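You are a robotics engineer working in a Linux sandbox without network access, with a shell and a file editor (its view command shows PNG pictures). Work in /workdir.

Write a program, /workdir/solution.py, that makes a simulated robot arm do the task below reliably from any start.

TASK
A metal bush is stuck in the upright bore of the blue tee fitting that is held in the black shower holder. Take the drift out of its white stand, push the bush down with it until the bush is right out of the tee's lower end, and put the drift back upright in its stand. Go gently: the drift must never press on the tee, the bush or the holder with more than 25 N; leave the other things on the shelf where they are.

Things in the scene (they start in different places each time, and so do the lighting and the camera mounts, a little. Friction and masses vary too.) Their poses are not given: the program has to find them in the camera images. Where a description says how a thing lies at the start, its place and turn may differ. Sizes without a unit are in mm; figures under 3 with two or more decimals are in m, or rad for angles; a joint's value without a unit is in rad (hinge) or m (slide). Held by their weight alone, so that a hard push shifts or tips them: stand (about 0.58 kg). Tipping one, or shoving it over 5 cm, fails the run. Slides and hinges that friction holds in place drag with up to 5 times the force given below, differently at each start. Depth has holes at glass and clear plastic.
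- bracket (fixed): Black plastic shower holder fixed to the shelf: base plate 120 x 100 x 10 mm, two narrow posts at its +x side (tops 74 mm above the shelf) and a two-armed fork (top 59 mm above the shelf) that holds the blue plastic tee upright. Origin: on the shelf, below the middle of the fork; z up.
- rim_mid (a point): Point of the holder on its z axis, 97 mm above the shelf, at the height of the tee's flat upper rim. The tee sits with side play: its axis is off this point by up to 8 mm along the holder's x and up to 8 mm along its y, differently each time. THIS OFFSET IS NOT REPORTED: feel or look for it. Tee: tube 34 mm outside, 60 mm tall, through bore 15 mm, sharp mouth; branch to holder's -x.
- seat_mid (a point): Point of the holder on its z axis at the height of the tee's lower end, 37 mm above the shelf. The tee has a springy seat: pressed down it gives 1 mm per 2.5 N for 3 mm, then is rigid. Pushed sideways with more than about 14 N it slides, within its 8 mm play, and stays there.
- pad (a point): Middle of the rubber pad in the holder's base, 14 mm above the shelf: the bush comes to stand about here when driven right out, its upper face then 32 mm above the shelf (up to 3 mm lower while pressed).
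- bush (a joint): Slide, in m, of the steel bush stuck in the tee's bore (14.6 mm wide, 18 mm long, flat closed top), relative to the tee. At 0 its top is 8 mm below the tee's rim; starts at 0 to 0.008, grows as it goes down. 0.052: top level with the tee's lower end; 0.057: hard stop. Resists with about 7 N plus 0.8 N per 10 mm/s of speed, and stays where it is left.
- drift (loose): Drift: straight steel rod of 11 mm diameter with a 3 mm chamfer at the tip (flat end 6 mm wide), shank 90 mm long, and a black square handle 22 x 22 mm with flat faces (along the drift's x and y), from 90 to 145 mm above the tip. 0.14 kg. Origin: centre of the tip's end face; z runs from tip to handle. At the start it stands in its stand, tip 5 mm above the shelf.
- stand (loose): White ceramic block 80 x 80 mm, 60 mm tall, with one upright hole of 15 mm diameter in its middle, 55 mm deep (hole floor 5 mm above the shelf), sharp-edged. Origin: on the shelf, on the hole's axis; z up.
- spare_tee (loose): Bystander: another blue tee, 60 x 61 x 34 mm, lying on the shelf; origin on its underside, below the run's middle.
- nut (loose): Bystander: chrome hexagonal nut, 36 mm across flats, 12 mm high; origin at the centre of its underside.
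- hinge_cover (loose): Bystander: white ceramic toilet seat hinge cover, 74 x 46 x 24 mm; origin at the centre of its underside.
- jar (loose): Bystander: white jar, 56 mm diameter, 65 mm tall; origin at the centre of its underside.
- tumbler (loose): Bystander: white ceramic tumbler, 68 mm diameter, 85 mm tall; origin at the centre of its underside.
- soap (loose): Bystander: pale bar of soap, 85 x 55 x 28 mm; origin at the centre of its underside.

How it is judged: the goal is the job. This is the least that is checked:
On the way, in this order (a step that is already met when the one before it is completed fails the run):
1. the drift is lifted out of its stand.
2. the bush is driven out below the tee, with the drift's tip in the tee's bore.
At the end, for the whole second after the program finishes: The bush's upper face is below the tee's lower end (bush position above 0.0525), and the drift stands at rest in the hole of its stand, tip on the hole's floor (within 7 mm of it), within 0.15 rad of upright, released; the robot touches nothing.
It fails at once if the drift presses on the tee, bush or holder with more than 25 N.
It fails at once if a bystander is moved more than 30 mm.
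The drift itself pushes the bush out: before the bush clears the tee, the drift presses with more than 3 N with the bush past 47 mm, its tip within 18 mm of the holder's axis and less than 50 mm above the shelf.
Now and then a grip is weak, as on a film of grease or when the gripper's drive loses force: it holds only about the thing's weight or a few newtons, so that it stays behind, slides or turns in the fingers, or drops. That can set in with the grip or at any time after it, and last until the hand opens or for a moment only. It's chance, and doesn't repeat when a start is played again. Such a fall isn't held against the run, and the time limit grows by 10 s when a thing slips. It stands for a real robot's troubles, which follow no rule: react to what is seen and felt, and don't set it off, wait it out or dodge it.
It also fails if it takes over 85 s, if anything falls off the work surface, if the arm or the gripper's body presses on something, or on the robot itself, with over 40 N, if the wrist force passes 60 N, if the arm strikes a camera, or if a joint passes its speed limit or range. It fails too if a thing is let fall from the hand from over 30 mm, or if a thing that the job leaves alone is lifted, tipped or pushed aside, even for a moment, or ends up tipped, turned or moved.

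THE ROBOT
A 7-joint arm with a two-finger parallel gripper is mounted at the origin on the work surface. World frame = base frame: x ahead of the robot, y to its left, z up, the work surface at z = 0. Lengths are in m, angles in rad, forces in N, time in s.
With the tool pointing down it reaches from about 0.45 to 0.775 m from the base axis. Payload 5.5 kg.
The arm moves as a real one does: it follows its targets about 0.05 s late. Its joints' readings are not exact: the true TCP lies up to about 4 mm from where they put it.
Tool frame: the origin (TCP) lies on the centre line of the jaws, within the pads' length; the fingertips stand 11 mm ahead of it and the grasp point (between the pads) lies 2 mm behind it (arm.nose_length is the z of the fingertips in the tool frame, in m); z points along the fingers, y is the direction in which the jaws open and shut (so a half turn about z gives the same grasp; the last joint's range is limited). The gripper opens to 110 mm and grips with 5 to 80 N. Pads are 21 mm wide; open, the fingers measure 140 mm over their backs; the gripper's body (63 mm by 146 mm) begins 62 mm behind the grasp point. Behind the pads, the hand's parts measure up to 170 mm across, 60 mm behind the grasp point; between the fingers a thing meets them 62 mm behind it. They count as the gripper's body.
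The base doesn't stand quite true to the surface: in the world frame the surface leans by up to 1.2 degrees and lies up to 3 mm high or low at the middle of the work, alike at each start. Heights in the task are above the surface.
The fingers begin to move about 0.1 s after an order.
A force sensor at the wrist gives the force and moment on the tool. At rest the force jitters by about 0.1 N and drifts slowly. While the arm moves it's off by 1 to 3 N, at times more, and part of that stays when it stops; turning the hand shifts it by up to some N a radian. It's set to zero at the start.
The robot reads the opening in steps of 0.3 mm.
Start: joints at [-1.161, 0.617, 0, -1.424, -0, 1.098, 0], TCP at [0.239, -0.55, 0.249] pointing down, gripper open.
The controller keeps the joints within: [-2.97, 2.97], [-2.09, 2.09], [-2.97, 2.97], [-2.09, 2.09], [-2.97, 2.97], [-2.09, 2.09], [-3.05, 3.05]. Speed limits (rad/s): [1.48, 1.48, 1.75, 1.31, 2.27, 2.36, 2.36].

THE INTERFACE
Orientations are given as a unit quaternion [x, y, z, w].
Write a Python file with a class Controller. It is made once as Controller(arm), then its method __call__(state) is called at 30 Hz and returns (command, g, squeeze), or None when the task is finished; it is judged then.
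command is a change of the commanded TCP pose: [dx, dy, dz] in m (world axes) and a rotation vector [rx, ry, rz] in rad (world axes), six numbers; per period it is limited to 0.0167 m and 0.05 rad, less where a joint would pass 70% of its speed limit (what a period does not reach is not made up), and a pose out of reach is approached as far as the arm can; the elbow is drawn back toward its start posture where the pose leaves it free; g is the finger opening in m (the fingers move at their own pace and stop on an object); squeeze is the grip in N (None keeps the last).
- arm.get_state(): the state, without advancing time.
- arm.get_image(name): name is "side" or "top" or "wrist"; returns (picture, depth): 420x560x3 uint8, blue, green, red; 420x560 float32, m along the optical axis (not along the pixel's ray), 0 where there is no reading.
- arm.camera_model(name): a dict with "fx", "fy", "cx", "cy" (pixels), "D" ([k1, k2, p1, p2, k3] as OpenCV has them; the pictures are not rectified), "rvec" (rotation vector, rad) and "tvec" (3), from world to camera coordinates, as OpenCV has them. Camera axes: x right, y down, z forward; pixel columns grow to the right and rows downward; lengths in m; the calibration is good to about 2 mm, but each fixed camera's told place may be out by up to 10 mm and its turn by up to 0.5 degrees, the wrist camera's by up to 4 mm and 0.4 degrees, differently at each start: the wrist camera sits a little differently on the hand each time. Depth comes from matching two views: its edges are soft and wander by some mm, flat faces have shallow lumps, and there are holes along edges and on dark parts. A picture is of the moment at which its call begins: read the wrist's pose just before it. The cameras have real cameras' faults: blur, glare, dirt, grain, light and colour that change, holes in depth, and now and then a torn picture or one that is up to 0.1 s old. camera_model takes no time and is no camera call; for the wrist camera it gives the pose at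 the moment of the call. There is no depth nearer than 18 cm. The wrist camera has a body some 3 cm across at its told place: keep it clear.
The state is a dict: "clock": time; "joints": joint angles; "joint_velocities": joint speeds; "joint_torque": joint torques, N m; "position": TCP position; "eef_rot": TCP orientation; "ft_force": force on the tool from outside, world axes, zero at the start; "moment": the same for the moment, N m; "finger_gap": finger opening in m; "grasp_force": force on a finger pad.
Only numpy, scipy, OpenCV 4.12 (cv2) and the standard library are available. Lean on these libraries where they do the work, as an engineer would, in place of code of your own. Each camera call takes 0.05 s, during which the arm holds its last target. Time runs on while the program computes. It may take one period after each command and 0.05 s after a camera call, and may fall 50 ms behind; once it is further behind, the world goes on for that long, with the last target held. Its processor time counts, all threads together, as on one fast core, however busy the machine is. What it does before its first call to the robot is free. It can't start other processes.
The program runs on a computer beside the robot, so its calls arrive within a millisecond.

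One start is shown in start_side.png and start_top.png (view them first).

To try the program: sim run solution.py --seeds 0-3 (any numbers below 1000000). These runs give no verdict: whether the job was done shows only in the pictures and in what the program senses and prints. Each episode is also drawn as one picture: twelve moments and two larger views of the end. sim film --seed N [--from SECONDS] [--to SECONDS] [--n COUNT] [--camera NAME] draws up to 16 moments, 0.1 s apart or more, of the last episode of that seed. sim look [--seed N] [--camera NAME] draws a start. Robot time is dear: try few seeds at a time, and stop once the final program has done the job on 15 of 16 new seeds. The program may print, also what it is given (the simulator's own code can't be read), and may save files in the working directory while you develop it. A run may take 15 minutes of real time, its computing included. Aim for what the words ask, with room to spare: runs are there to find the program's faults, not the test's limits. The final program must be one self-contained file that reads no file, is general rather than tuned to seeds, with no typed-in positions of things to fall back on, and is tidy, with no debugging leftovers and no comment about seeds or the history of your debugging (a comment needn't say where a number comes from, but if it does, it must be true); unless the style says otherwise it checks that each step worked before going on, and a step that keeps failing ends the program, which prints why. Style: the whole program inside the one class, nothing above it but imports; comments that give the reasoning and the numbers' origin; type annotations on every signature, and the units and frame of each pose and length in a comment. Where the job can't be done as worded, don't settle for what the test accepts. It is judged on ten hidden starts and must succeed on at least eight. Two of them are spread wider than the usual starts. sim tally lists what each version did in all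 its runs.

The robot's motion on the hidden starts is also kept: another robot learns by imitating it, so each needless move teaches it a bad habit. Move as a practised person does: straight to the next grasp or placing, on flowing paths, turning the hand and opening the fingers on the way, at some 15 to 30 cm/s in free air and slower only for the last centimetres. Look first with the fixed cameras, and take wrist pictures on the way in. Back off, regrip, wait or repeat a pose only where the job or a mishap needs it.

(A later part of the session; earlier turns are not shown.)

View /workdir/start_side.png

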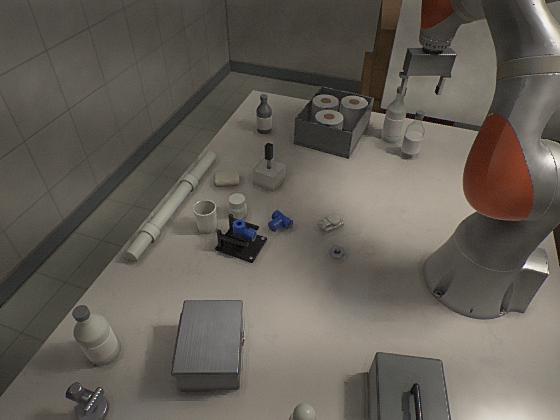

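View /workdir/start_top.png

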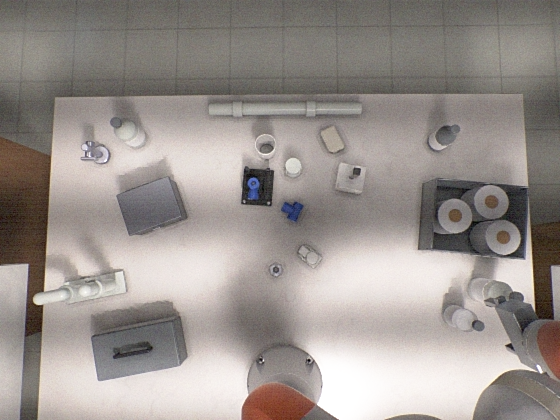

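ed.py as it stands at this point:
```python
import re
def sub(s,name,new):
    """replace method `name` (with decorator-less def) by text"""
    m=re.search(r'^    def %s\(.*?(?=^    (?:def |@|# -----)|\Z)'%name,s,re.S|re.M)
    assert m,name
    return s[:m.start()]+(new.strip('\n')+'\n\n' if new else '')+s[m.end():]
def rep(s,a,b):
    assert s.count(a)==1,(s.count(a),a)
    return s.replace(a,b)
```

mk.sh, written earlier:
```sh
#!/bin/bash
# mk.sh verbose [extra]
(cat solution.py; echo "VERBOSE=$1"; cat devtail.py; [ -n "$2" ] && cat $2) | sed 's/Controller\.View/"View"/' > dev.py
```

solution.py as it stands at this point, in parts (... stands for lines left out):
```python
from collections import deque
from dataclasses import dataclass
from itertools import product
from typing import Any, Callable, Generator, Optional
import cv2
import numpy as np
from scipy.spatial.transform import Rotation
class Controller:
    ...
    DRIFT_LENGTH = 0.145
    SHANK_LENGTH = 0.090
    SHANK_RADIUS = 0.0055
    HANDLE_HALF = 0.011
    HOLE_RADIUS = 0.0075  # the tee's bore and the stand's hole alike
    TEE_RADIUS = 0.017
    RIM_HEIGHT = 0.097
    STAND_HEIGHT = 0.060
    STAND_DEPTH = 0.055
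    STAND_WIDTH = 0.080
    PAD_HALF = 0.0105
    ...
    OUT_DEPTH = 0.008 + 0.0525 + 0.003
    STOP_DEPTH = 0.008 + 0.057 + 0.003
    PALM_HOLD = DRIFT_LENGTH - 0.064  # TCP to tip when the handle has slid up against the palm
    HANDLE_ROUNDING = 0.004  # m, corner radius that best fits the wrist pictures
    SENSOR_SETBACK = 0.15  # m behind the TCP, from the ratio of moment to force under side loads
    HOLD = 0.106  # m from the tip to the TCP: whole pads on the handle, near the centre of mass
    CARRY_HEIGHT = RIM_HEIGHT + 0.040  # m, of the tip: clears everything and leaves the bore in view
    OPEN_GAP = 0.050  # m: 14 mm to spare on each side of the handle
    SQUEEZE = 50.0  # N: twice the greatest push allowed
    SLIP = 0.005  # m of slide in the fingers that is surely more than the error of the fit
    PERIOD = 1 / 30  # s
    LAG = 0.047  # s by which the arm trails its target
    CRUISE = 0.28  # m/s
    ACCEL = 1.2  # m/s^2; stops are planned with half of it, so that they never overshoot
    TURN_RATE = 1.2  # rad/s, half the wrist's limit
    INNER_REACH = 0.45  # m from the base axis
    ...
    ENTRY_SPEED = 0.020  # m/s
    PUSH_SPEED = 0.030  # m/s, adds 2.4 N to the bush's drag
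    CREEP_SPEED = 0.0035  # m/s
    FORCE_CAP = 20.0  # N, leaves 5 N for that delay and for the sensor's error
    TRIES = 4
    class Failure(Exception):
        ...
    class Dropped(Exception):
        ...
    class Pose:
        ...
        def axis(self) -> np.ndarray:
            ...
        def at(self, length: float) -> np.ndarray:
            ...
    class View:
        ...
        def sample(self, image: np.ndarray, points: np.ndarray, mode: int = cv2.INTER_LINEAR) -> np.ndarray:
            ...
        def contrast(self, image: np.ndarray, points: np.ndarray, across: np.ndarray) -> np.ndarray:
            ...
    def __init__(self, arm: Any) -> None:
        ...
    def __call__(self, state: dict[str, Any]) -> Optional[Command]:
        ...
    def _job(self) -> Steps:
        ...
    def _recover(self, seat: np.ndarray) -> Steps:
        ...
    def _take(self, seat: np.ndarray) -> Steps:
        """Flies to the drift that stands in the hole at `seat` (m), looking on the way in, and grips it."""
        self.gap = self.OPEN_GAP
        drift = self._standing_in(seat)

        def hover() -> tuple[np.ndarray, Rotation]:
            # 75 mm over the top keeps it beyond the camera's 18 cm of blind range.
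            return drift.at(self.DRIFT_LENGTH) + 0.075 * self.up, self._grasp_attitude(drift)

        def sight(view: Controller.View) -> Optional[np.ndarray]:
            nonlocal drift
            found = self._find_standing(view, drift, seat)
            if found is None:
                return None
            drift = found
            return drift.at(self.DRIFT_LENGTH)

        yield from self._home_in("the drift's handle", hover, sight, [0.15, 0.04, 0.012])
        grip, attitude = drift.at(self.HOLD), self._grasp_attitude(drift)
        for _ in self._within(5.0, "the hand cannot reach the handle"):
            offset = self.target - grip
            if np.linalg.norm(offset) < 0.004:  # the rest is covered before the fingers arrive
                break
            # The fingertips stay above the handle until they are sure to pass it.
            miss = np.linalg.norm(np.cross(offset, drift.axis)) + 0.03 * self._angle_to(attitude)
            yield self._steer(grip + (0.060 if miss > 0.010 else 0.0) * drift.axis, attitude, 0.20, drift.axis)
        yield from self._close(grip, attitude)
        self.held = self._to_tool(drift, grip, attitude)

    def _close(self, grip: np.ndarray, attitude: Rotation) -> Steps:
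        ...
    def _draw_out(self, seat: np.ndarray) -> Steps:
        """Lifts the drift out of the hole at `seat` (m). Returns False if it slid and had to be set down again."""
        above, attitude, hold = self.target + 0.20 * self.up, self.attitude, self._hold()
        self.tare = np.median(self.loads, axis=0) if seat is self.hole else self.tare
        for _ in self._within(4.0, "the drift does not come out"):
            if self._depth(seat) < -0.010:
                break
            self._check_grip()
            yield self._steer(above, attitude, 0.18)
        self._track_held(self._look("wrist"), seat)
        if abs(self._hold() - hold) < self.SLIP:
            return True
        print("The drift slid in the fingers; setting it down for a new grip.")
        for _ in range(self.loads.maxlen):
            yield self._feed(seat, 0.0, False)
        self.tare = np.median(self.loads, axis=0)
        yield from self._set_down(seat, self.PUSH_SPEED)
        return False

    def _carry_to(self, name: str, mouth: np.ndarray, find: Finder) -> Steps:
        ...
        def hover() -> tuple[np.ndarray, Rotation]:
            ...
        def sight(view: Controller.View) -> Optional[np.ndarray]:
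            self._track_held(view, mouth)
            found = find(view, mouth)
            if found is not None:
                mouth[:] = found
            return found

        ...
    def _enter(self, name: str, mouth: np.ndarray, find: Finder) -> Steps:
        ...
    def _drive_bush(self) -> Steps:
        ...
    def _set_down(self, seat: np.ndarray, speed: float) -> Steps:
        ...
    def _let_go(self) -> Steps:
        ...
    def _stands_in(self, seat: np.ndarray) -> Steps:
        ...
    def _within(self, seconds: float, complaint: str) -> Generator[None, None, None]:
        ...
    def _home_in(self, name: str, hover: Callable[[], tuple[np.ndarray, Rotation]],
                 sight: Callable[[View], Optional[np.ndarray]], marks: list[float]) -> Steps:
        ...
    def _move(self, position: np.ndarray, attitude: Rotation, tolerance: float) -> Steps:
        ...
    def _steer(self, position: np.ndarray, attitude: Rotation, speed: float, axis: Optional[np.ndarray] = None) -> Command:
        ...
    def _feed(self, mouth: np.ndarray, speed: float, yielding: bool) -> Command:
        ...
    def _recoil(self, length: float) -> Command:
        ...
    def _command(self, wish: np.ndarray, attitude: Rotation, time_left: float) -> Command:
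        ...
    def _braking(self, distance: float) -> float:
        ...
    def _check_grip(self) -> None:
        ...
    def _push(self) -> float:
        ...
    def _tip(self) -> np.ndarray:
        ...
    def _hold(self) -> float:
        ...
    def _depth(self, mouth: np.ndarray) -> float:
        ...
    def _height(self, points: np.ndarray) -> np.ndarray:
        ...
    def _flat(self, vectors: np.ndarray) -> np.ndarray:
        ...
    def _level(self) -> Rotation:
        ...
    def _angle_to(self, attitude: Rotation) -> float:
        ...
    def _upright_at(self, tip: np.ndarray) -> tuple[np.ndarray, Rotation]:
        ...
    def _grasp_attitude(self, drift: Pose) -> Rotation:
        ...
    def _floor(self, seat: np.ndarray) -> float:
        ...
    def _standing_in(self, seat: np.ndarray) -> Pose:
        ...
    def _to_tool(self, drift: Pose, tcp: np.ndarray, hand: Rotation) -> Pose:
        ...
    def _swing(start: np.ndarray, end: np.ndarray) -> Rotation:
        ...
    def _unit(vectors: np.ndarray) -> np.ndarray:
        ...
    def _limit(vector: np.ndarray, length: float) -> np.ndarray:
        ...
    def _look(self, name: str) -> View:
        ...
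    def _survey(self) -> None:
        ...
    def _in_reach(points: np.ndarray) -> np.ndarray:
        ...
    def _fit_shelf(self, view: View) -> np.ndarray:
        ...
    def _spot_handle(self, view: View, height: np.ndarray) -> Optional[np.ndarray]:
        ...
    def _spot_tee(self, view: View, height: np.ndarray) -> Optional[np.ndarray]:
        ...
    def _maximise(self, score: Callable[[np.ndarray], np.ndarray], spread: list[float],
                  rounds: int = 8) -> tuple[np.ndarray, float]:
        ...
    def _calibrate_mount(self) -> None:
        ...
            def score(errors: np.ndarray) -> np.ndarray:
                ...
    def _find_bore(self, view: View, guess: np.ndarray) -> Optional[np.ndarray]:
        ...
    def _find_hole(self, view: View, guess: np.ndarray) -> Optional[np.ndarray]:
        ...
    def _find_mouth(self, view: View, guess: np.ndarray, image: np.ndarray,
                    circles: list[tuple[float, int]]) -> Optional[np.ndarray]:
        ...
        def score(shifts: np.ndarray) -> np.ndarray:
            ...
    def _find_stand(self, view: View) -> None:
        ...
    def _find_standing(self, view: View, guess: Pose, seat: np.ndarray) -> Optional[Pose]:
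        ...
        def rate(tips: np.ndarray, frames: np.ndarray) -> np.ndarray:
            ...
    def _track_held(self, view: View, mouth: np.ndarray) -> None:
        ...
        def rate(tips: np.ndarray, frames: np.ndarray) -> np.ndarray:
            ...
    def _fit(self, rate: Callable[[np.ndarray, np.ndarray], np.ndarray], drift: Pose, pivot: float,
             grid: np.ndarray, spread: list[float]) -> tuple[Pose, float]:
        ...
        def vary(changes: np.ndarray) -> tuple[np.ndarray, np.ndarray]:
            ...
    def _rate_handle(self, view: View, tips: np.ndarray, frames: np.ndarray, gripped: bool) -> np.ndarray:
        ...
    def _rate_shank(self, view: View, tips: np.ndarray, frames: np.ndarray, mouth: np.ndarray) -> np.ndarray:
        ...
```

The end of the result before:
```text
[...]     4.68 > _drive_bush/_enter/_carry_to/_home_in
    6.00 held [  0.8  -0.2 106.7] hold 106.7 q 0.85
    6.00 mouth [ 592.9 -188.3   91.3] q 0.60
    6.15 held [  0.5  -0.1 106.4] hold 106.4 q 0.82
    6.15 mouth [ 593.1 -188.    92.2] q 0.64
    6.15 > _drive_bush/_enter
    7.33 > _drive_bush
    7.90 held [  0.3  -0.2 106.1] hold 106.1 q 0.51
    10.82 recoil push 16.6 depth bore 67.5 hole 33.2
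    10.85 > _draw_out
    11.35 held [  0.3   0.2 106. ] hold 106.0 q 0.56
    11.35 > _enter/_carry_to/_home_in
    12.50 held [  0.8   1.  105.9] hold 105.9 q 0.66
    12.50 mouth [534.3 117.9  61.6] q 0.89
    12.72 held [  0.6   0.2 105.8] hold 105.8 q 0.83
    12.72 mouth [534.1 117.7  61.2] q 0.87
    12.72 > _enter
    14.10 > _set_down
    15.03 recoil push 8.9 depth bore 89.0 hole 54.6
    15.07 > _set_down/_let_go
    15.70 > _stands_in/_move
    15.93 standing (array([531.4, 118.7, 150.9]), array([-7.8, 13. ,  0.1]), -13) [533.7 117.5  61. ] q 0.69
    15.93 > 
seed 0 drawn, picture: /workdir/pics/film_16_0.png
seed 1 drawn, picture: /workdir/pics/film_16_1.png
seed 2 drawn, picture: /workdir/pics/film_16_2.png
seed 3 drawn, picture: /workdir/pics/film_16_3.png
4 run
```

```bash
cd /workdir; cat > lg.py <<'E'
import pickle,sys,numpy as np
np.set_printoptions(suppress=True,linewidth=220,precision=1)
log,pics,ev,info=pickle.load(open(sys.argv[1],'rb'));a,b,k=float(sys.argv[2]),float(sys.argv[3]),int(sys.argv[4])
print('\n'.join(e for e in ev if a<=float(e.split()[0])<=b))
for i,(w,st,t,push,db,dh,c) in enumerate(log):
    if a<=st['clock']<=b and i%k==0 and c: print('%.2f %-12s'%(st['clock'],w.split('/')[-1]),st['position']*1e3,'v',c[0][:3]*3e4,'w %.2f'%(np.linalg.norm(c[0][3:])*30),'F',st['ft_force'],'M',st['moment']*4,'push %.1f db %.1f dh %.1f gap %.1f gf %.1f'%(push,db*1e3,dh*1e3,st['finger_gap']*1e3,st['grasp_force']))
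E
python3 lg.py data/run_588_895.pkl 2.3 4.3 2 | cut -c1-190;python3 lg.py data/run_588_895.pkl 5.3 15.2 3| cut -c1-190
```

View /workdir/pics/film_16_3.png

```text
2.48 standing (array([590.8, -94.7, 146.2]), array([28.9, 33.5, -0.8]), 10) [587.1 -98.   56.3] q 0.69
2.48 > _take
3.30 > _take/_close
3.57 > _draw_out
4.00 held [ -0.1   0.5 110.2] hold 110.2 q 0.76
4.00 > _drive_bush/_enter/_carry_to/_home_in
2.32 _home_in     [ 568.  -129.6  221.4] v [116.2 170.4  -2.1] w 1.02 F [-6.1 -5.2  1.4] M [-1.5  1.3 -0.2] push 1.5 db -129.7 dh -165.2 gap 50.0 gf 0.0
2.38 _home_in     [ 573.7 -121.9  221.2] v [ 87.2 127.5  -0.9] w 0.63 F [-1.9 -1.9 -0.8] M [-0.3  0.1  0. ] push -0.8 db -129.5 dh -165.0 gap 50.0 gf 0.0
2.45 _home_in     [ 580.6 -111.5  221.2] v [52.1 76.5 -0.5] w 0.42 F [ 0.5  3.  -0.5] M [ 0.5 -0.4 -0. ] push -0.5 db -129.5 dh -165.0 gap 50.0 gf 0.0
2.57 _take        [ 586.1 -103.   220.9] v [ 45.9  66.6 -79.5] w 0.07 F [-2.9 -2.7  2.2] M [-0.6  0.5 -0.1] push 2.2 db -125.4 dh -160.8 gap 50.0 gf 0.0
2.63 _take        [ 588.5 -100.3  218.2] v [  27.5   40.1 -152.5] w 0.07 F [-0.9 -0.8  3.1] M [-0.1 -0.1  0. ] push 3.1 db -116.2 dh -151.7 gap 50.0 gf 0.0
2.70 _take        [591.1 -96.6 210.2] v [   0.9    5.7 -199.9] w 0.05 F [-0.2  1.8  1.9] M [ 0.3 -0.4 -0.1] push 1.8 db -103.4 dh -138.8 gap 50.0 gf 0.0
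2.77 _take        [591.9 -95.  198.1] v [  -2.7    2.6 -200. ] w 0.03 F [ 0.6  1.7 -0.4] M [ 0.1 -0.2 -0. ] push -0.4 db -90.1 dh -125.5 gap 50.0 gf 0.0
2.83 _take        [591.6 -94.9 184.6] v [  -5.1    0.3 -199.9] w 0.02 F [-0.7  0.4 -0.1] M [-0.  -0.  -0.1] push -0.1 db -76.8 dh -112.2 gap 50.0 gf 0.0
2.90 _take        [591.3 -94.9 171.2] v [  -6.3   -1.  -199.9] w 0.01 F [-0.5 -1.1  0.4] M [-0.  -0.1  0. ] push 0.4 db -63.4 dh -98.9 gap 50.0 gf 0.0
2.97 _take        [590.9 -94.9 157.8] v [  -7.    -1.7 -199.9] w 0.01 F [-0.6  0.   0.7] M [-0.  -0.1 -0. ] push 0.7 db -50.1 dh -85.5 gap 50.0 gf 0.0
3.03 _take        [590.4 -95.  144.5] v [  -6.7   -1.8 -182.9] w 0.00 F [-0.5 -1.2  1.4] M [ 0.  -0.1 -0. ] push 1.4 db -37.3 dh -72.8 gap 50.0 gf 0.0
3.10 _take        [589.9 -95.2 131.6] v [  -4.2   -1.1 -117.2] w 0.00 F [-0.3  0.6 -1.3] M [ 0.  -0.1 -0. ] push -1.4 db -28.4 dh -63.8 gap 50.0 gf 0.0
3.17 _take        [589.4 -95.2 121.7] v [ -2.3  -0.5 -69.4] w 0.00 F [-1.6 -0.5 -2.9] M [-0.  -0.1 -0.1] push -2.9 db -23.2 dh -58.6 gap 50.0 gf 0.0
3.23 _take        [589.2 -95.3 115.6] v [ -1.   -0.3 -41. ] w 0.00 F [-0.9 -0.9 -1.8] M [-0.1 -0.1 -0. ] push -1.8 db -20.0 dh -55.4 gap 50.0 gf 0.0
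3.30 _close       [589.1 -95.3 112.1] v [ -0.3  -0.1 -24. ] w 0.00 F [-1.1 -0.6 -1. ] M [-0.  -0.  -0.1] push -1.0 db -18.2 dh -53.6 gap 50.0 gf 0.0
3.37 _close       [589.1 -95.3 110.1] v [ -0.1  -0.  -14.1] w 0.00 F [-1.3 -1.1 -0.4] M [-0.   0.  -0.1] push -0.4 db -17.1 dh -52.5 gap 50.0 gf 0.0
3.43 _close       [589.2 -95.3 109. ] v [ 0.   0.  -8.3] w 0.00 F [-1.3 -0.5 -0.1] M [-0.1 -0.1  0. ] push -0.1 db -16.4 dh -51.9 gap 45.2 gf 0.0
3.50 _close       [589.2 -95.3 108.3] v [ 0.   0.1 -4.9] w 0.00 F [-1.2 -4.   1.9] M [-5.7  1.4  0.2] push 2.0 db -16.1 dh -51.5 gap 24.1 gf 4.0
3.57 _draw_out    [589.3 -95.4 108.1] v [ 0.5 -0.7 36.2] w 0.00 F [-2.1 -0.4  9.3] M [-0.3  1.2 -0.1] push 9.4 db 88.7 dh 53.3 gap 21.9 gf 49.6
3.63 _draw_out    [589.2 -95.4 108.7] v [  1.5  -2.1 116.2] w 0.00 F [-1.7 -0.7 -5.9] M [-0.1 -0.1  0. ] push -5.7 db 82.1 dh 46.7 gap 21.9 gf 49.6
3.70 _draw_out    [589.  -95.5 113.6] v [  2.4  -3.2 180. ] w 0.00 F [-1.8 -1.1 -5.3] M [-0.1  0.1 -0. ] push -5.1 db 70.9 dh 35.4 gap 21.9 gf 32.0
3.77 _draw_out    [589.1 -95.6 123.8] v [  2.8  -3.2 179.9] w 0.00 F [-1.1 -0.9 -2.5] M [ 0. -0. -0.] push -2.3 db 58.9 dh 23.5 gap 21.9 gf 21.4
3.83 _draw_out    [589.5 -95.8 136. ] v [  2.8  -3.3 179.9] w 0.00 F [-0.5 -0.8 -1.2] M [ 0.  -0.1 -0. ] push -1.0 db 47.0 dh 11.5 gap 21.9 gf 20.9
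3.90 _draw_out    [589.8 -96.1 148.2] v [  2.6  -3.3 180. ] w 0.00 F [-0.9 -1.  -2.9] M [ 0.  -0.1 -0. ] push -2.7 db 35.0 dh -0.5 gap 21.9 gf 20.9
3.97 _draw_out    [589.9 -96.3 160.2] v [  2.4  -3.3 180. ] w 0.00 F [-1.4 -0.5 -2.3] M [ 0.  -0.1 -0. ] push -2.2 db 23.0 dh -12.5 gap 21.9 gf 20.9
4.08 _home_in     [590.6 -96.6 175.6] v [-13.6 -20.8 256.3] w 0.20 F [ 1.5  0.1 -9.1] M [ 0.2 -0.8 -0.1] push -8.9 db 11.0 dh -24.4 gap 21.9 gf 20.9
4.15 _home_in     [589.3 -97.1 186.5] v [ -0.5  17.3 236.3] w 0.02 F [-1.2 -1.  -4.9] M [ 0.2  0.1 -0.1] push -4.8 db -5.1 dh -40.5 gap 21.9 gf 50.0
4.22 _home_in     [589.  -97.9 203.1] v [ 22.4  89.2 209.6] w 0.02 F [-2.1 -5.2  0.3] M [-1.1  0.4  0. ] push 0.5 db -19.3 dh -54.7 gap 21.9 gf 50.0
4.28 _home_in     [589.9 -94.5 218.2] v [ 42.6 154.9 169. ] w 0.02 F [-2.1 -3.8 -0.2] M [-1.   0.3 -0. ] push -0.0 db -31.1 dh -66.5 gap 21.9 gf 50.0
5.33 held [ -0.8   0.5 110.8] hold 110.8 q 0.69
5.33 mouth [650.4 162.6  96.8] q 0.74
5.33 > _drive_bush/_enter
6.45 > _drive_bush
7.02 held [ -1.6  -0.  110.4] hold 110.5 q 0.48
10.50 recoil push 14.8 depth bore 69.5 hole 32.9
10.53 > _draw_out
11.03 held [ -0.8   0.2 110.3] hold 110.3 q 0.56
11.03 > _enter/_carry_to/_home_in
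12.05 held [ -0.6   1.  110.8] hold 110.8 q 0.83
12.05 mouth False q 0.83
12.27 held [ -0.4   0.8 110.9] hold 110.9 q 0.83
12.27 mouth [586.9 -96.   56.3] q 0.84
12.42 held [ -1.    0.6 110.6] hold 110.6 q 0.84
12.42 mouth [586.9 -95.7  56.3] q 0.87
12.42 > _enter
13.77 > _set_down
14.93 recoil push 5.1 depth bore 93.5 hole 56.9
14.97 > _set_down/_let_go
5.30 _home_in     [651.5 138.9 245.8] v [ 3.  97.4  4.7] w 0.00 F [-0.1  1.6 -2.2] M [ 0.5  0.  -0.1] push -2.1 db -38.5 dh -75.1 gap 21.9 gf 50.0
5.45 _enter       [651.9 151.  245.5] v [  -1.6   60.2 -107.7] w 0.01 F [-1.1 -3.2  1.4] M [-0.9  0.  -0.1] push 1.5 db -31.5 dh -68.2 gap 21.9 gf 50.0
5.55 _enter       [651.8 157.3 236.6] v [  -2.6   13.  -116.8] w 0.00 F [-1.1  1.9  1.2] M [ 0.4  0.1 -0.1] push 1.3 db -18.0 dh -54.6 gap 21.9 gf 50.0
5.65 _enter       [651.3 159.  223.7] v [ -1.1   6.1 -53.5] w 0.00 F [-1.8 -0.3 -3.4] M [-0.2  0.2 -0. ] push -3.2 db -11.0 dh -47.7 gap 21.9 gf 50.0
5.75 _enter       [651.1 159.5 217.5] v [ -0.2   3.1 -24.1] w 0.00 F [-0.9 -0.7 -2.4] M [-0.2  0.1 -0.1] push -2.2 db -7.8 dh -44.4 gap 21.9 gf 50.0
5.85 _enter       [651.2 159.9 214.8] v [ -0.    1.9 -20. ] w 0.00 F [-1.  -0.4 -2. ] M [-0.2  0.1 -0.1] push -1.8 db -5.7 dh -42.4 gap 21.9 gf 50.0
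5.95 _enter       [651.2 160.1 212.9] v [ -0.1   1.3 -20. ] w 0.00 F [-0.5 -0.6 -1.6] M [-0.2  0.1 -0. ] push -1.4 db -3.7 dh -40.4 gap 21.9 gf 50.0
6.05 _enter       [651.2 160.2 210.9] v [ -0.2   0.9 -20. ] w 0.00 F [-1.2 -0.4 -1.6] M [-0.2  0.1 -0. ] push 0.4 db -1.7 dh -38.4 gap 21.9 gf 50.0
6.15 _enter       [651.2 160.3 208.9] v [ -0.3   0.7 -20. ] w 0.00 F [-1.1 -0.3 -1.6] M [-0.2  0.1 -0. ] push 0.4 db 0.2 dh -36.4 gap 21.9 gf 50.0
6.25 _enter       [651.2 160.4 206.9] v [ -0.3   0.6 -20. ] w 0.00 F [-1.4 -0.6 -1.7] M [-0.2  0.1 -0. ] push 0.3 db 2.2 dh -34.4 gap 21.9 gf 50.0
6.35 _enter       [651.1 160.4 204.9] v [ -0.3   0.5 -20. ] w 0.00 F [-1.1 -0.4 -1.4] M [-0.3  0.2 -0.1] push 0.6 db 4.2 dh -32.4 gap 21.9 gf 50.0
6.45 _drive_bush  [651.1 160.5 202.9] v [ -0.4   0.7 -30. ] w 0.00 F [-1.2 -0.3 -1.8] M [-0.2  0.1 -0.1] push 0.2 db 6.6 dh -30.1 gap 21.9 gf 50.0
6.55 _drive_bush  [651.1 160.6 200.4] v [ -0.4   0.6 -30. ] w 0.00 F [-1.6 -0.9 -1.8] M [-0.2  0.1 -0. ] push 0.2 db 9.6 dh -27.1 gap 21.9 gf 50.0
6.65 _drive_bush  [651.  160.6 197.4] v [ -0.4   0.6 -30. ] w 0.00 F [-0.8 -0.5 -1.8] M [-0.2  0.1  0. ] push 0.2 db 12.6 dh -24.1 gap 21.9 gf 50.0
6.75 _drive_bush  [651.1 160.7 194.5] v [ -0.5   0.6 -30. ] w 0.00 F [-1.4 -0.6  3.8] M [-0.4  0.6 -0.1] push 5.8 db 15.6 dh -21.1 gap 21.9 gf 50.0
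6.85 _drive_bush  [651.1 160.8 191.9] v [ -1.6   0.3 -30. ] w 0.00 F [-1.8 -1.  10.4] M [-0.6  1.7 -0. ] push 12.4 db 18.5 dh -18.2 gap 21.9 gf 50.0
6.95 _drive_bush  [651.  160.8 188.9] v [ -2.1   0.1 -30. ] w 0.00 F [-2.3 -0.9 10.5] M [-0.6  1.3 -0.1] push 12.5 db 21.4 dh -15.3 gap 21.9 gf 50.0
7.10 _drive_bush  [650.8 160.8 185.4] v [ -2.  -1. -30.] w 0.04 F [-1.4 -0.4  9.2] M [-0.5  0.  -0.1] push 11.2 db 24.0 dh -12.6 gap 21.9 gf 50.0
7.20 _drive_bush  [650.8 160.7 183. ] v [ -0.6  -1.  -30. ] w 0.02 F [ 0.1 -1.5 10.1] M [-1.4 -1.4 -0.1] push 12.1 db 26.9 dh -9.7 gap 21.9 gf 50.0
7.30 _drive_bush  [650.9 160.6 180. ] v [  1.   -1.1 -30. ] w 0.01 F [ 1.  -1.7  9.9] M [-1.3 -2.3 -0.1] push 11.9 db 29.8 dh -6.8 gap 21.9 gf 50.0
7.40 _drive_bush  [651.  160.5 177. ] v [  1.9  -0.7 -30. ] w 0.01 F [ 0.8 -0.9 10.6] M [-0.6 -2.2 -0.1] push 12.6 db 32.8 dh -3.9 gap 21.9 gf 50.0
7.50 _drive_bush  [651.1 160.5 174. ] v [  2.1  -0.1 -30. ] w 0.00 F [ 0.6 -0.5 10.3] M [-0.1 -1.7 -0.1] push 12.3 db 35.7 dh -0.9 gap 21.9 gf 50.0
7.60 _drive_bush  [651.3 160.5 171. ] v [  1.6   0.4 -30. ] w 0.00 F [ 0.1 -0.2  9.9] M [ 0.2 -1.1 -0. ] push 11.9 db 38.7 dh 2.1 gap 21.9 gf 50.0
7.70 _drive_bush  [651.4 160.5 168. ] v [  0.9   0.6 -30. ] w 0.00 F [-0.6 -0.   9.9] M [ 0.2 -0.5 -0. ] push 11.9 db 41.7 dh 5.1 gap 21.9 gf 50.0
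7.80 _drive_bush  [651.5 160.6 165. ] v [  0.3   0.6 -30. ] w 0.00 F [-0.6  0.1 10.2] M [ 0.1 -0.2 -0.1] push 12.2 db 44.7 dh 8.1 gap 21.9 gf 50.0
7.90 _drive_bush  [651.5 160.6 162. ] v [ -0.    0.5 -30. ] w 0.00 F [-1.   0.2 10.4] M [ 0.1  0.1 -0. ] push 12.4 db 47.7 dh 11.0 gap 21.9 gf 50.0
8.00 _drive_bush  [651.5 160.7 159. ] v [ -0.1   0.5 -30. ] w 0.00 F [-1.5 -0.5 10.2] M [ 0.1  0.2 -0.1] push 12.2 db 50.7 dh 14.1 gap 21.9 gf 50.0
8.10 _drive_bush  [651.4 160.7 156. ] v [ -0.2   0.5 -30. ] w 0.00 F [-0.9 -0.  10.4] M [ 0.1  0.2 -0. ] push 12.4 db 53.7 dh 17.1 gap 21.9 gf 50.0
8.20 _drive_bush  [651.4 160.8 152.9] v [ -0.3   0.5 -30. ] w 0.00 F [-1.5 -0.2 10.3] M [ 0.1  0.3 -0. ] push 12.3 db 56.7 dh 20.1 gap 21.9 gf 50.0
8.30 _drive_bush  [651.4 160.8 149.9] v [ -0.2   0.4 -25. ] w 0.00 F [-0.9 -0.6 10.2] M [ 0.1  0.3 -0. ] push 12.3 db 59.5 dh 22.9 gap 21.9 gf 50.0
8.40 _drive_bush  [651.3 160.9 147.3] v [ -0.1   0.2 -14.5] w 0.00 F [-1.2 -0.5  9.5] M [ 0.2  0.1 -0.1] push 11.6 db 61.3 dh 24.6 gap 21.9 gf 50.0
8.50 _drive_bush  [651.3 160.9 145.6] v [-0.   0.1 -8.4] w 0.00 F [-0.7 -0.1  8.5] M [ 0.2 -0.  -0.1] push 10.5 db 62.3 dh 25.7 gap 21.9 gf 50.0
8.60 _drive_bush  [651.3 160.9 144.7] v [ 0.   0.1 -4.8] w 0.00 F [-0.9 -0.4  8.1] M [ 0.2 -0.  -0.1] push 10.1 db 62.9 dh 26.3 gap 21.9 gf 50.0
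8.70 _drive_bush  [651.3 160.9 144.2] v [ 0.1  0.1 -3.5] w 0.00 F [-1.  -0.3  8. ] M [ 0.2  0.  -0.1] push 10.0 db 63.3 dh 26.6 gap 21.9 gf 50.0
8.80 _drive_bush  [651.3 160.9 143.8] v [ 0.   0.1 -3.5] w 0.00 F [-0.9 -0.2  8. ] M [ 0.2  0.1 -0. ] push 10.0 db 63.6 dh 27.0 gap 21.9 gf 50.0
8.90 _drive_bush  [651.3 160.9 143.5] v [ 0.   0.1 -3.5] w 0.00 F [-1.2 -0.3  7.9] M [ 0.2  0.1 -0. ] push 9.9 db 64.0 dh 27.4 gap 21.9 gf 50.0
9.00 _drive_bush  [651.3 161.  143.1] v [ 0.   0.1 -3.5] w 0.00 F [-1.2 -0.4  8.1] M [ 0.2  0.2 -0. ] push 10.2 db 64.4 dh 27.7 gap 21.9 gf 50.0
9.10 _drive_bush  [651.3 161.  142.8] v [ 0.   0.1 -3.5] w 0.00 F [-1.4 -0.3  8. ] M [ 0.2  0.2 -0. ] push 10.0 db 64.7 dh 28.1 gap 21.9 gf 50.0
9.20 _drive_bush  [651.3 161.  142.4] v [-0.   0.1 -3.5] w 0.00 F [-1.2 -0.5  8. ] M [ 0.1  0.2 -0.1] push 10.0 db 65.1 dh 28.4 gap 21.9 gf 50.0
9.30 _drive_bush  [651.3 161.  142.1] v [-0.   0.1 -3.5] w 0.00 F [-1.2 -0.4  8.1] M [ 0.2  0.2 -0.1] push 10.1 db 65.4 dh 28.8 gap 21.9 gf 50.0
9.40 _drive_bush  [651.3 161.  141.7] v [-0.   0.1 -3.5] w 0.00 F [-1.2 -0.3  8.2] M [ 0.2  0.2 -0.1] push 10.2 db 65.8 dh 29.1 gap 21.9 gf 50.0
9.50 _drive_bush  [651.3 161.  141.4] v [-0.   0.1 -3.5] w 0.00 F [-1.3 -0.3  7.9] M [ 0.2  0.3 -0. ] push 9.9 db 66.1 dh 29.5 gap 21.9 gf 50.0
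9.60 _drive_bush  [651.3 161.  141. ] v [-0.   0.1 -3.5] w 0.00 F [-1.  -0.5  8.3] M [ 0.2  0.3 -0. ] push 10.3 db 66.5 dh 29.8 gap 21.9 gf 50.0
9.70 _drive_bush  [651.3 161.  140.7] v [-0.   0.1 -3.5] w 0.00 F [-1.2 -0.5  8.1] M [ 0.2  0.3 -0.1] push 10.1 db 66.8 dh 30.2 gap 21.9 gf 50.0
9.80 _drive_bush  [651.3 161.  140.3] v [-0.   0.1 -3.5] w 0.00 F [-1.2 -0.4  8. ] M [ 0.2  0.3 -0.1] push 10.0 db 67.2 dh 30.5 gap 21.9 gf 50.0
9.90 _drive_bush  [651.3 161.  140. ] v [-0.   0.1 -3.5] w 0.00 F [-1.4 -0.3  8.1] M [ 0.2  0.3 -0.1] push 10.1 db 67.5 dh 30.9 gap 21.9 gf 50.0
10.00 _drive_bush  [651.3 161.  139.6] v [-0.   0.1 -3.5] w 0.00 F [-1.2 -0.5  8.1] M [ 0.1  0.3 -0.1] push 10.1 db 67.9 dh 31.2 gap 21.9 gf 50.0
10.10 _drive_bush  [651.3 161.  139.3] v [-0.   0.1 -3.5] w 0.00 F [-1.2 -0.4  8.2] M [ 0.2  0.2 -0.1] push 10.2 db 68.2 dh 31.6 gap 21.9 gf 50.0
10.20 _drive_bush  [651.3 161.  138.9] v [-0.   0.1 -3.5] w 0.00 F [-1.2 -0.3  8.1] M [ 0.2  0.3 -0.1] push 10.1 db 68.6 dh 31.9 gap 21.9 gf 50.0
10.30 _drive_bush  [651.3 161.  138.6] v [-0.   0.1 -3.5] w 0.00 F [-1.1 -0.5  8.3] M [ 0.2  0.3 -0. ] push 10.3 db 68.9 dh 32.3 gap 21.9 gf 50.0
10.40 _drive_bush  [651.3 161.  138.2] v [-0.   0.1 -3.5] w 0.00 F [-1.3 -0.2  8.2] M [0.2 0.3 0. ] push 10.2 db 69.3 dh 32.7 gap 21.9 gf 50.0
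10.50 _drive_bush  [651.3 161.1 138. ] v [ 0.5 -0.7 34.9] w 0.00 F [-1.5 -0.4 12.8] M [ 0.1  0.9 -0. ] push 14.8 db 68.4 dh 31.7 gap 21.9 gf 50.0
10.60 _draw_out    [651.1 161.  139.6] v [  1.6  -2.2 120. ] w 0.00 F [-0.1 -0.4 -1. ] M [ 0.  -0.6 -0. ] push 1.0 db 60.4 dh 23.7 gap 21.9 gf 50.0
10.70 _draw_out    [650.9 160.6 149.4] v [  3.   -3.1 179.9] w 0.00 F [-0.2 -1.1 -3.2] M [-0.2  0.2  0. ] push -1.2 db 43.0 dh 6.4 gap 21.9 gf 50.0
10.80 _draw_out    [651.4 160.4 167.3] v [  3.2  -3.  179.9] w 0.00 F [-2.2 -1.8 -1.4] M [-0.2  0.1 -0.1] push 0.6 db 25.2 dh -11.5 gap 21.9 gf 50.0
10.90 _draw_out    [651.8 160.1 185.5] v [  2.9  -3.1 180. ] w 0.00 F [-0.2 -1.1 -2.1] M [-0.2  0.1 -0. ] push -0.1 db 7.2 dh -29.4 gap 21.9 gf 50.0
11.00 _draw_out    [652.1 159.8 203.5] v [  2.7  -3.2 180. ] w 0.00 F [-0.9 -0.7 -2.4] M [-0.2  0.1 -0. ] push -0.4 db -10.8 dh -47.4 gap 21.9 gf 50.0
11.15 _home_in     [652.  158.7 221.8] v [ -25.5 -116.1  152.8] w 0.01 F [-1.8  2.7 -7.6] M [ 0.6  0.1 -0.1] push -5.6 db -27.8 dh -64.5 gap 21.9 gf 50.0
11.25 _home_in     [649.9 148.9 236.8] v [ -49.4 -208.4   81.4] w 0.01 F [-0.3  3.   0.6] M [ 0.6 -0.1 -0. ] push 2.6 db -38.6 dh -75.3 gap 21.9 gf 50.0
11.35 _home_in     [645.5 129.2 246.2] v [ -66.6 -271.2  -19.1] w 0.01 F [-1.3  1.1  1.3] M [ 0.4 -0.  -0.1] push 3.3 db -40.4 dh -77.1 gap 21.9 gf 50.0
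11.45 _home_in     [639.1 103.1 246.6] v [ -66.6 -271.7  -10.8] w 0.01 F [-1.1 -1.2 -3.6] M [-0.2  0.1 -0.1] push -1.5 db -39.5 dh -76.2 gap 21.9 gf 50.0
11.55 _home_in     [632.3  75.7 245.1] v [ -66.6 -271.9   -7.2] w 0.01 F [-1.6 -0.6 -2.4] M [-0.2  0.2 -0.1] push -0.4 db -39.1 dh -75.8 gap 21.9 gf 50.0
11.65 _home_in     [625.6  48.5 244.4] v [ -66.6 -271.9   -5.3] w 0.01 F [-0.4 -0.6 -0.5] M [-0.2  0.1 -0.1] push 1.5 db -38.9 dh -75.6 gap 21.9 gf 50.0
11.75 _home_in     [619.   21.3 243.8] v [ -66.6 -271.9   -4.5] w 0.01 F [-0.7 -1.9 -1.5] M [-0.2  0.1 -0. ] push 0.5 db -38.8 dh -75.5 gap 21.9 gf 50.0
11.85 _home_in     [612.3  -5.9 243.4] v [ -66.6 -271.9   -4.2] w 0.01 F [-1.8 -1.3 -0.9] M [-0.2  0.1 -0.1] push 1.1 db -38.8 dh -75.4 gap 21.9 gf 50.0
11.95 _home_in     [605.7 -33.1 242.9] v [ -62.5 -255.4   -3.8] w 0.01 F [ 0.8 -1.2 -2.4] M [-0.2  0.1 -0. ] push -0.4 db -38.8 dh -75.4 gap 21.9 gf 50.0
12.05 _home_in     [599.3 -59.1 242.6] v [ -48.5 -194.3    0.8] w 0.06 F [-1.5 -1.7 -3. ] M [-0.7  0.2 -0.1] push -1.0 db -38.4 dh -75.0 gap 21.9 gf 50.0
12.20 _home_in     [594.4 -78.8 242.4] v [ -26.5 -106.1    0.1] w 0.03 F [-1.  -1.4 -0.7] M [-0.3  0.1 -0.1] push 1.3 db -38.6 dh -75.2 gap 21.9 gf 50.0
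12.35 _home_in     [590.9 -92.9 242.5] v [-14.  -38.1   0.5] w 0.02 F [-0.3  0.7 -1.8] M [ 0.1  0.  -0.1] push 0.2 db -38.7 dh -75.3 gap 21.9 gf 50.0
12.50 _enter       [589.6 -96.3 242.4] v [ -9.8 -20.5 -79.2] w 0.01 F [-0.7  0.6  0.2] M [0.1 0.1 0. ] push 2.2 db -34.9 dh -71.6 gap 21.9 gf 50.0
12.60 _enter       [589.  -97.9 236.3] v [  -4.5   -2.  -150. ] w 0.01 F [-0.8 -0.2  2. ] M [-0.4  0.1 -0. ] push 4.0 db -20.9 dh -57.5 gap 21.9 gf 50.0
12.70 _enter       [588.4 -98.3 221.6] v [  -3.5    0.2 -150. ] w 0.00 F [-1.4 -1.5 -1.7] M [-0.2  0.2 -0.1] push 0.3 db -5.9 dh -42.6 gap 21.9 gf 50.0
12.80 _enter       [587.9 -98.3 206.5] v [  -2.7    1.3 -150. ] w 0.00 F [-1.6 -0.1 -1.7] M [-0.2  0.1  0. ] push 0.3 db 9.1 dh -27.6 gap 21.9 gf 50.0
12.90 _enter       [587.6 -98.1 191.5] v [ -1.5   0.8 -93.3] w 0.00 F [-1.3 -0.4 -3.6] M [-0.2  0.1 -0. ] push -1.6 db 21.2 dh -15.4 gap 21.9 gf 50.0
13.00 _enter       [587.3 -98.  180.8] v [ -0.5   0.2 -42.6] w 0.00 F [-1.  -0.9 -3.4] M [-0.2  0.1  0. ] push -1.3 db 26.8 dh -9.8 gap 21.9 gf 50.0
13.10 _enter       [587.3 -98.  175.9] v [ -0.   -0.1 -20. ] w 0.00 F [-0.9  0.1 -2.6] M [-0.1  0.1 -0.1] push -0.6 db 29.4 dh -7.2 gap 21.9 gf 50.0
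13.20 _enter       [587.3 -98.  173.7] v [ -0.1   0.1 -20. ] w 0.00 F [-1.1 -0.4 -1.4] M [-0.2  0.1 -0. ] push 0.6 db 31.4 dh -5.2 gap 21.9 gf 50.0
13.30 _enter       [587.4 -98.  171.7] v [ -0.2   0.2 -20. ] w 0.00 F [-0.9 -0.8 -2.1] M [-0.2  0.1 -0.1] push -0.1 db 33.4 dh -3.2 gap 21.9 gf 50.0
13.40 _enter       [587.3 -98.  169.8] v [ -0.3   0.2 -20. ] w 0.00 F [-1.3 -0.4 -1.7] M [-0.1  0.2 -0.1] push 0.3 db 35.4 dh -1.2 gap 21.9 gf 50.0
13.50 _enter       [587.3 -98.  167.8] v [ -0.3   0.3 -20. ] w 0.00 F [-1.4 -0.1 -1.7] M [-0.1  0.2 -0. ] push 0.3 db 37.4 dh 0.8 gap 21.9 gf 50.0
13.60 _enter       [587.3 -97.9 165.8] v [ -0.3   0.3 -20. ] w 0.00 F [-1.2 -0.4 -1.9] M [-0.2  0.1 -0. ] push 0.1 db 39.4 dh 2.8 gap 21.9 gf 50.0
13.70 _enter       [587.2 -97.9 163.8] v [ -0.3   0.3 -20. ] w 0.00 F [-1.  -0.6 -1.8] M [-0.2  0.2 -0.1] push 0.2 db 41.4 dh 4.8 gap 21.9 gf 50.0
13.80 _set_down    [587.2 -97.9 161.7] v [  -1.4    1.8 -100. ] w 0.00 F [-1.4 -0.9  0.7] M [-0.1  0.1 -0. ] push 2.7 db 47.5 dh 10.9 gap 21.9 gf 50.0
13.90 _set_down    [587.3 -97.8 154.4] v [  -1.6    1.8 -100. ] w 0.00 F [-1.8 -1.  -1.2] M [-0.2  0.2 -0. ] push 0.8 db 57.5 dh 20.9 gap 21.9 gf 50.0
14.00 _set_down    [587.  -97.6 144.1] v [  -1.5    1.8 -100. ] w 0.00 F [-1.3  0.1 -0.8] M [-0.2  0.1 -0. ] push 1.1 db 67.5 dh 30.8 gap 21.9 gf 50.0
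14.10 _set_down    [586.8 -97.4 134.1] v [ -1.3   1.8 -96.9] w 0.00 F [-1.5  0.  -0.6] M [-0.2  0.1 -0. ] push 1.4 db 77.4 dh 40.7 gap 21.9 gf 50.0
14.20 _set_down    [586.6 -97.2 124.7] v [ -0.6   0.9 -49.8] w 0.00 F [-1.2 -0.2 -3.1] M [-0.2  0.2 -0. ] push -1.2 db 83.6 dh 47.0 gap 21.9 gf 50.0
14.30 _set_down    [586.5 -97.1 119. ] v [ -0.1   0.4 -25.6] w 0.00 F [-1.1 -0.1 -2.3] M [-0.2  0.2 -0. ] push -0.3 db 86.9 dh 50.3 gap 21.9 gf 50.0
14.40 _set_down    [586.5 -97.  116.2] v [  0.    0.2 -13.1] w 0.00 F [-0.8 -0.9 -2.2] M [-0.2  0.1 -0. ] push -0.2 db 88.5 dh 51.9 gap 21.9 gf 50.0
14.50 _set_down    [586.6 -97.  114.8] v [ -0.    0.2 -10. ] w 0.00 F [-1.  -0.2 -1.6] M [-0.2  0.1 -0.1] push 0.4 db 89.6 dh 52.9 gap 21.9 gf 50.0
14.60 _set_down    [586.6 -97.  113.8] v [ -0.1   0.2 -10. ] w 0.00 F [-1.1 -0.3 -1.6] M [-0.2  0.1 -0.1] push 0.4 db 90.6 dh 53.9 gap 21.9 gf 50.0
14.70 _set_down    [586.6 -97.  112.8] v [ -0.2   0.2 -10. ] w 0.00 F [-1.  -0.5 -1.8] M [-0.1  0.1 -0.1] push 0.2 db 91.5 dh 54.9 gap 21.9 gf 50.0
14.80 _set_down    [586.6 -97.  111.8] v [ -0.2   0.2 -10. ] w 0.00 F [-1.1 -0.5 -1.7] M [-0.2  0.1 -0. ] push 0.3 db 92.5 dh 55.9 gap 21.9 gf 50.0
14.90 _set_down    [586.5 -97.  110.8] v [ -0.2   0.2 -10. ] w 0.00 F [-1.3 -0.7 -1.8] M [-0.2  0.1 -0.1] push 0.2 db 93.5 dh 56.9 gap 21.9 gf 50.0
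15.00 _let_go      [586.6 -97.  110.5] v [-0.1  0.   0.1] w 0.00 F [-2.1 -0.4  2.5] M [ 0.1  1.2 -0. ] push 4.4 db 93.1 dh 56.5 gap 21.9 gf 50.0
15.10 _let_go      [586.6 -97.  110.6] v [-0.1  0.  -0.1] w 0.00 F [-0.9 -0.3  0.1] M [-0.2  0.1 -0.1] push 2.1 db 93.0 dh 56.4 gap 26.7 gf 0.0
15.20 _let_go      [586.6 -97.  110.7] v [ 1.  -1.4 79.8] w 0.00 F [-1.1 -0.6 -1.8] M [-0.2  0.1 -0.1] push 0.2 db 89.0 dh 52.4 gap 46.6 gf 0.0
```

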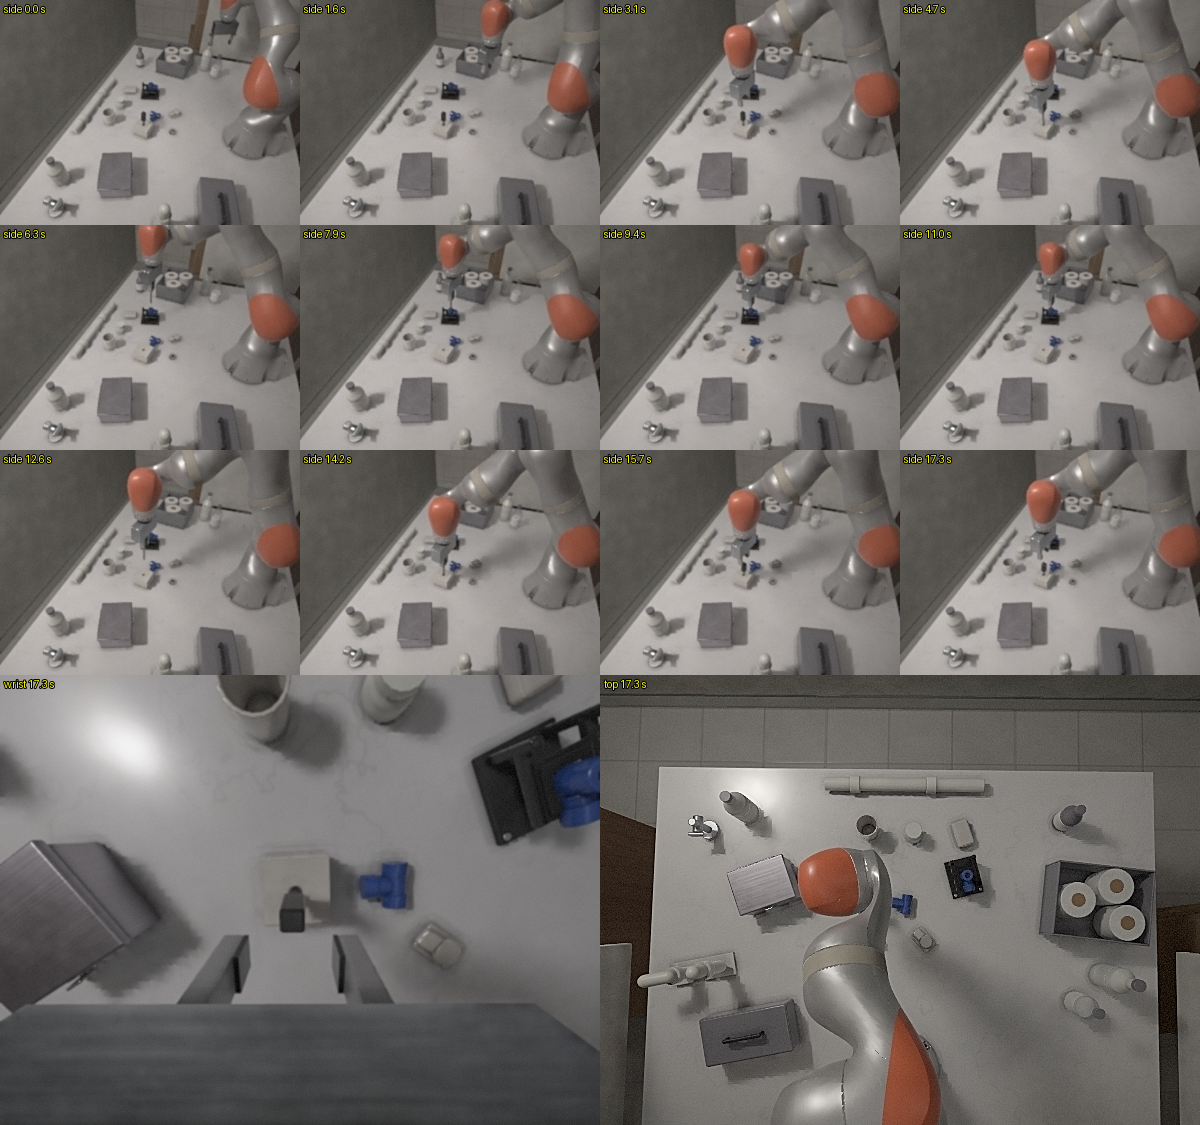

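```bash
cd /workdir; cat > gf.py <<'E'
import pickle,sys,glob,numpy as np
for f in sys.argv[1:]:
    log,pics,ev,info=pickle.load(open(f,'rb'));o=[];last=(-99,0)
    for w,st,*_ in log:
        g=(st['grasp_force'],st['finger_gap']*1e3)
        if abs(g[0]-last[0])>3 or (g[0]>0 and abs(g[1]-last[1])>.4): o.append('%.2f:%.1fN/%.1f'%(st['clock'],*g));last=g
    print(f,' '.join(o[1:]))
E
python3 gf.py data/run_*
cat > e3.py <<'E'
from ed import *
s=open('solution.py').read()
s=rep(s,"        self.held = self._to_tool(drift, grip, attitude)\n","        self._note_grip(drift)\n")
s=rep(s,"np.linalg.norm(offset) < 0.004:","np.linalg.norm(offset) < 0.0025:")
s=sub(s,'_track_held','''
    def _note_grip(self, drift: Pose) -> None:
        """Records how the drift, which stood at the world pose `drift`, sits in the fingers just shut.

        To the camera a shift across the pads looks like a slide along them. Now, before anything can
        have slid, the handle's lower edge gives the shift; from here on it gives the slide.
        """
        view = self._look("wrist")
        grid = np.array(list(product(np.linspace(-0.002, 0.002, 9), [0], [0], [0], [0], [0])))
        drift, _ = self._fit(lambda tips, frames: self._rate_handle(view, tips, frames, True),
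                             drift, self.HOLD, grid, [0.0003, 0.0, 0.0, 0.0, 0.0, 0.0])
        self.held = self._to_tool(drift, view.tcp, view.hand)
        self.held.tip[1] -= self.held.at(self._hold())[1]  # the fingers centre it

    def _track_held(self, view: View, mouth: np.ndarray) -> None:
        """Updates the drift's pose in the fingers; what has gone into the hole at `mouth` (m) is hidden."""
        drift = self.Pose(view.tcp + view.hand.apply(self.held.tip), view.hand * self.held.turn)
        hold = self._hold()
        free = float(self._depth(mouth) < 0)  # in a hole the wall keeps it from swinging
        # Between flat pads it can slide, from the palm to the fingertips, and swing.
        slides = hold - np.arange(self.PALM_HOLD, self.DRIFT_LENGTH + 0.005, 0.0015)
        grid = np.array(list(product([0], [0], slides, [0], np.unique(free * np.linspace(-0.15, 0.15, 13)), [0])))

        def rate(tips: np.ndarray, frames: np.ndarray) -> np.ndarray:
            return (self._rate_handle(view, tips, frames, True) + 2 * self._rate_shank(view, tips, frames, mouth)) / 3

        drift, quality = self._fit(rate, drift, hold, grid, [0.0001, 0.0002, 0.0015, 0.015 * free, 0.012 * free, 0.0])
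        if quality > 0.42:
            self.held = self._to_tool(drift, view.tcp, view.hand)
''')
import re
s=re.sub(r"\n +self\.(q|sides) = \w+","",s)
open('solution.py','w').write(s.rstrip()+'\n')
E
python3 e3.py; ./mk.sh 0; rm data/run_*; sim run dev.py --seeds 4-11 | grep -v drawn; python3 gf.py data/run_*
```

```text
data/run_345_573.pkl 4.93:50.0N/21.9 17.18:0.0N/26.7
data/run_588_895.pkl 3.50:4.0N/24.1 3.53:49.6N/21.9 3.70:32.0N/21.9 3.73:23.1N/21.9 4.15:50.0N/21.9 15.10:0.0N/26.7
data/run_638_529.pkl 4.22:50.0N/21.9 15.20:0.0N/26.7
data/run_812_134.pkl 3.27:50.0N/21.9 14.65:0.0N/26.7
seed 4: ran (22.5 s, 0.05 s of it while the program computed)
  peaks (forces smoothed over 0.04 s; joint_speed as a share of its limit): {'wrist_N': 13.14, 'joint_speed': 0.43}
  printed:
    The drift slid in the fingers; setting it down for a new grip.
    Done: the bush is out and the drift is back in its stand.
    data/run_840_920.pkl push median 13.4 max 16.0 pics 21
    6.80 recoil push 0.2 depth bore 90.7 hole 60.2; 15.50 recoil push 16.0 depth bore 66.9 hole 31.2; 20.20 recoil push 11.9 depth bore 92.5 hole 56.3
seed 5: ran (24.93 s)
  peaks (forces smoothed over 0.04 s; joint_speed as a share of its limit): {'wrist_N': 13.64, 'joint_speed': 0.51}
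  printed:
    The drift slid in the fingers; letting go for a new grip.
    Done: the bush is out and the drift is back in its stand.
    data/run_512_927.pkl push median 12.4 max 16.1 pics 20
    15.03 recoil push 16.1 depth bore 81.4 hole 44.1; 22.68 recoil push 3.8 depth bore 92.9 hole 55.6
seed 6: ran (17.17 s)
  peaks (forces smoothed over 0.04 s; joint_speed as a share of its limit): {'wrist_N': 14.42, 'joint_speed': 0.56}
  printed:
    Done: the bush is out and the drift is back in its stand.
    data/run_274_014.pkl push median 12.2 max 16.8 pics 16
    10.57 recoil push 16.8 depth bore 68.6 hole 31.2; 14.92 recoil push 11.2 depth bore 93.3 hole 55.9
seed 7: ran (18.32 s)
  peaks (forces smoothed over 0.04 s; joint_speed as a share of its limit): {'wrist_N': 13.73, 'joint_speed': 0.51}
  printed:
    Done: the bush is out and the drift is back in its stand.
    data/run_101_004.pkl push median 12.5 max 16.1 pics 15
    11.58 recoil push 16.1 depth bore 68.2 hole 31.3; 16.03 recoil push 9.1 depth bore 92.7 hole 56.2
seed 8: ran (17.78 s, 0.05 s of it while the program computed)
  peaks (forces smoothed over 0.04 s; joint_speed as a share of its limit): {'wrist_N': 9.4, 'joint_speed': 0.42}
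  printed:
    Done: the bush is out and the drift is back in its stand.
    data/run_184_621.pkl push median 7.7 max 12.5 pics 16
    10.73 recoil push 12.5 depth bore 68.5 hole 31.1; 15.45 recoil push 10.3 depth bore 93.7 hole 56.2
seed 9: ran (14.37 s)
  peaks (forces smoothed over 0.04 s; joint_speed as a share of its limit): {'wrist_N': 8.55, 'joint_speed': 0.49}
  printed:
    The drift slid in the fingers; setting it down for a new grip.
    The drift is not in the fingers; looking for it.
    Stopped: dropped.
    data/run_791_683.pkl  pics 20
    8.30 recoil push 0.0 depth bore 90.5 hole 60.3
seed 10: ran (16.6 s)
  peaks (forces smoothed over 0.04 s; joint_speed as a share of its limit): {'wrist_N': 14.04, 'joint_speed': 0.63}
  printed:
    Done: the bush is out and the drift is back in its stand.
    data/run_707_557.pkl push median 12.8 max 16.4 pics 16
    9.97 recoil push 16.4 depth bore 67.5 hole 32.9; 14.35 recoil push 4.1 depth bore 89.5 hole 54.9
seed 11: ran (16.92 s)
  peaks (forces smoothed over 0.04 s; joint_speed as a share of its limit): {'wrist_N': 13.14, 'joint_speed': 0.38}
  printed:
    Done: the bush is out and the drift is back in its stand.
    data/run_020_648.pkl push median 12.5 max 15.7 pics 15
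    10.45 recoil push 15.7 depth bore 68.5 hole 32.2; 14.67 recoil push 8.4 depth bore 92.1 hole 55.6
8 run
data/run_020_648.pkl 3.67:49.9N/21.9 14.83:0.0N/26.7
data/run_101_004.pkl 4.73:49.7N/21.9 16.20:0.0N/26.7
data/run_184_621.pkl 3.37:49.5N/21.9 15.62:0.0N/26.7
data/run_274_014.pkl 3.65:49.9N/21.9 15.08:0.0N/26.7
data/run_512_927.pkl 4.68:0.0N/24.1 4.72:49.3N/21.9 15.40:0.0N/26.7 18.02:1.3N/24.1 18.05:48.9N/22.2 22.85:0.0N/27.0
data/run_707_557.pkl 3.07:50.0N/21.9 14.52:0.0N/26.7
data/run_791_683.pkl 4.13:0.0N/24.1 4.17:49.7N/21.9 8.47:0.0N/26.7 10.45:49.7N/21.9 10.63:21.1N/21.9 10.67:12.5N/21.9 10.93:0.0N/17.0
data/run_840_920.pkl 2.87:49.8N/21.9 6.97:0.0N/26.4 8.92:50.0N/21.9 20.37:0.0N/26.7
```

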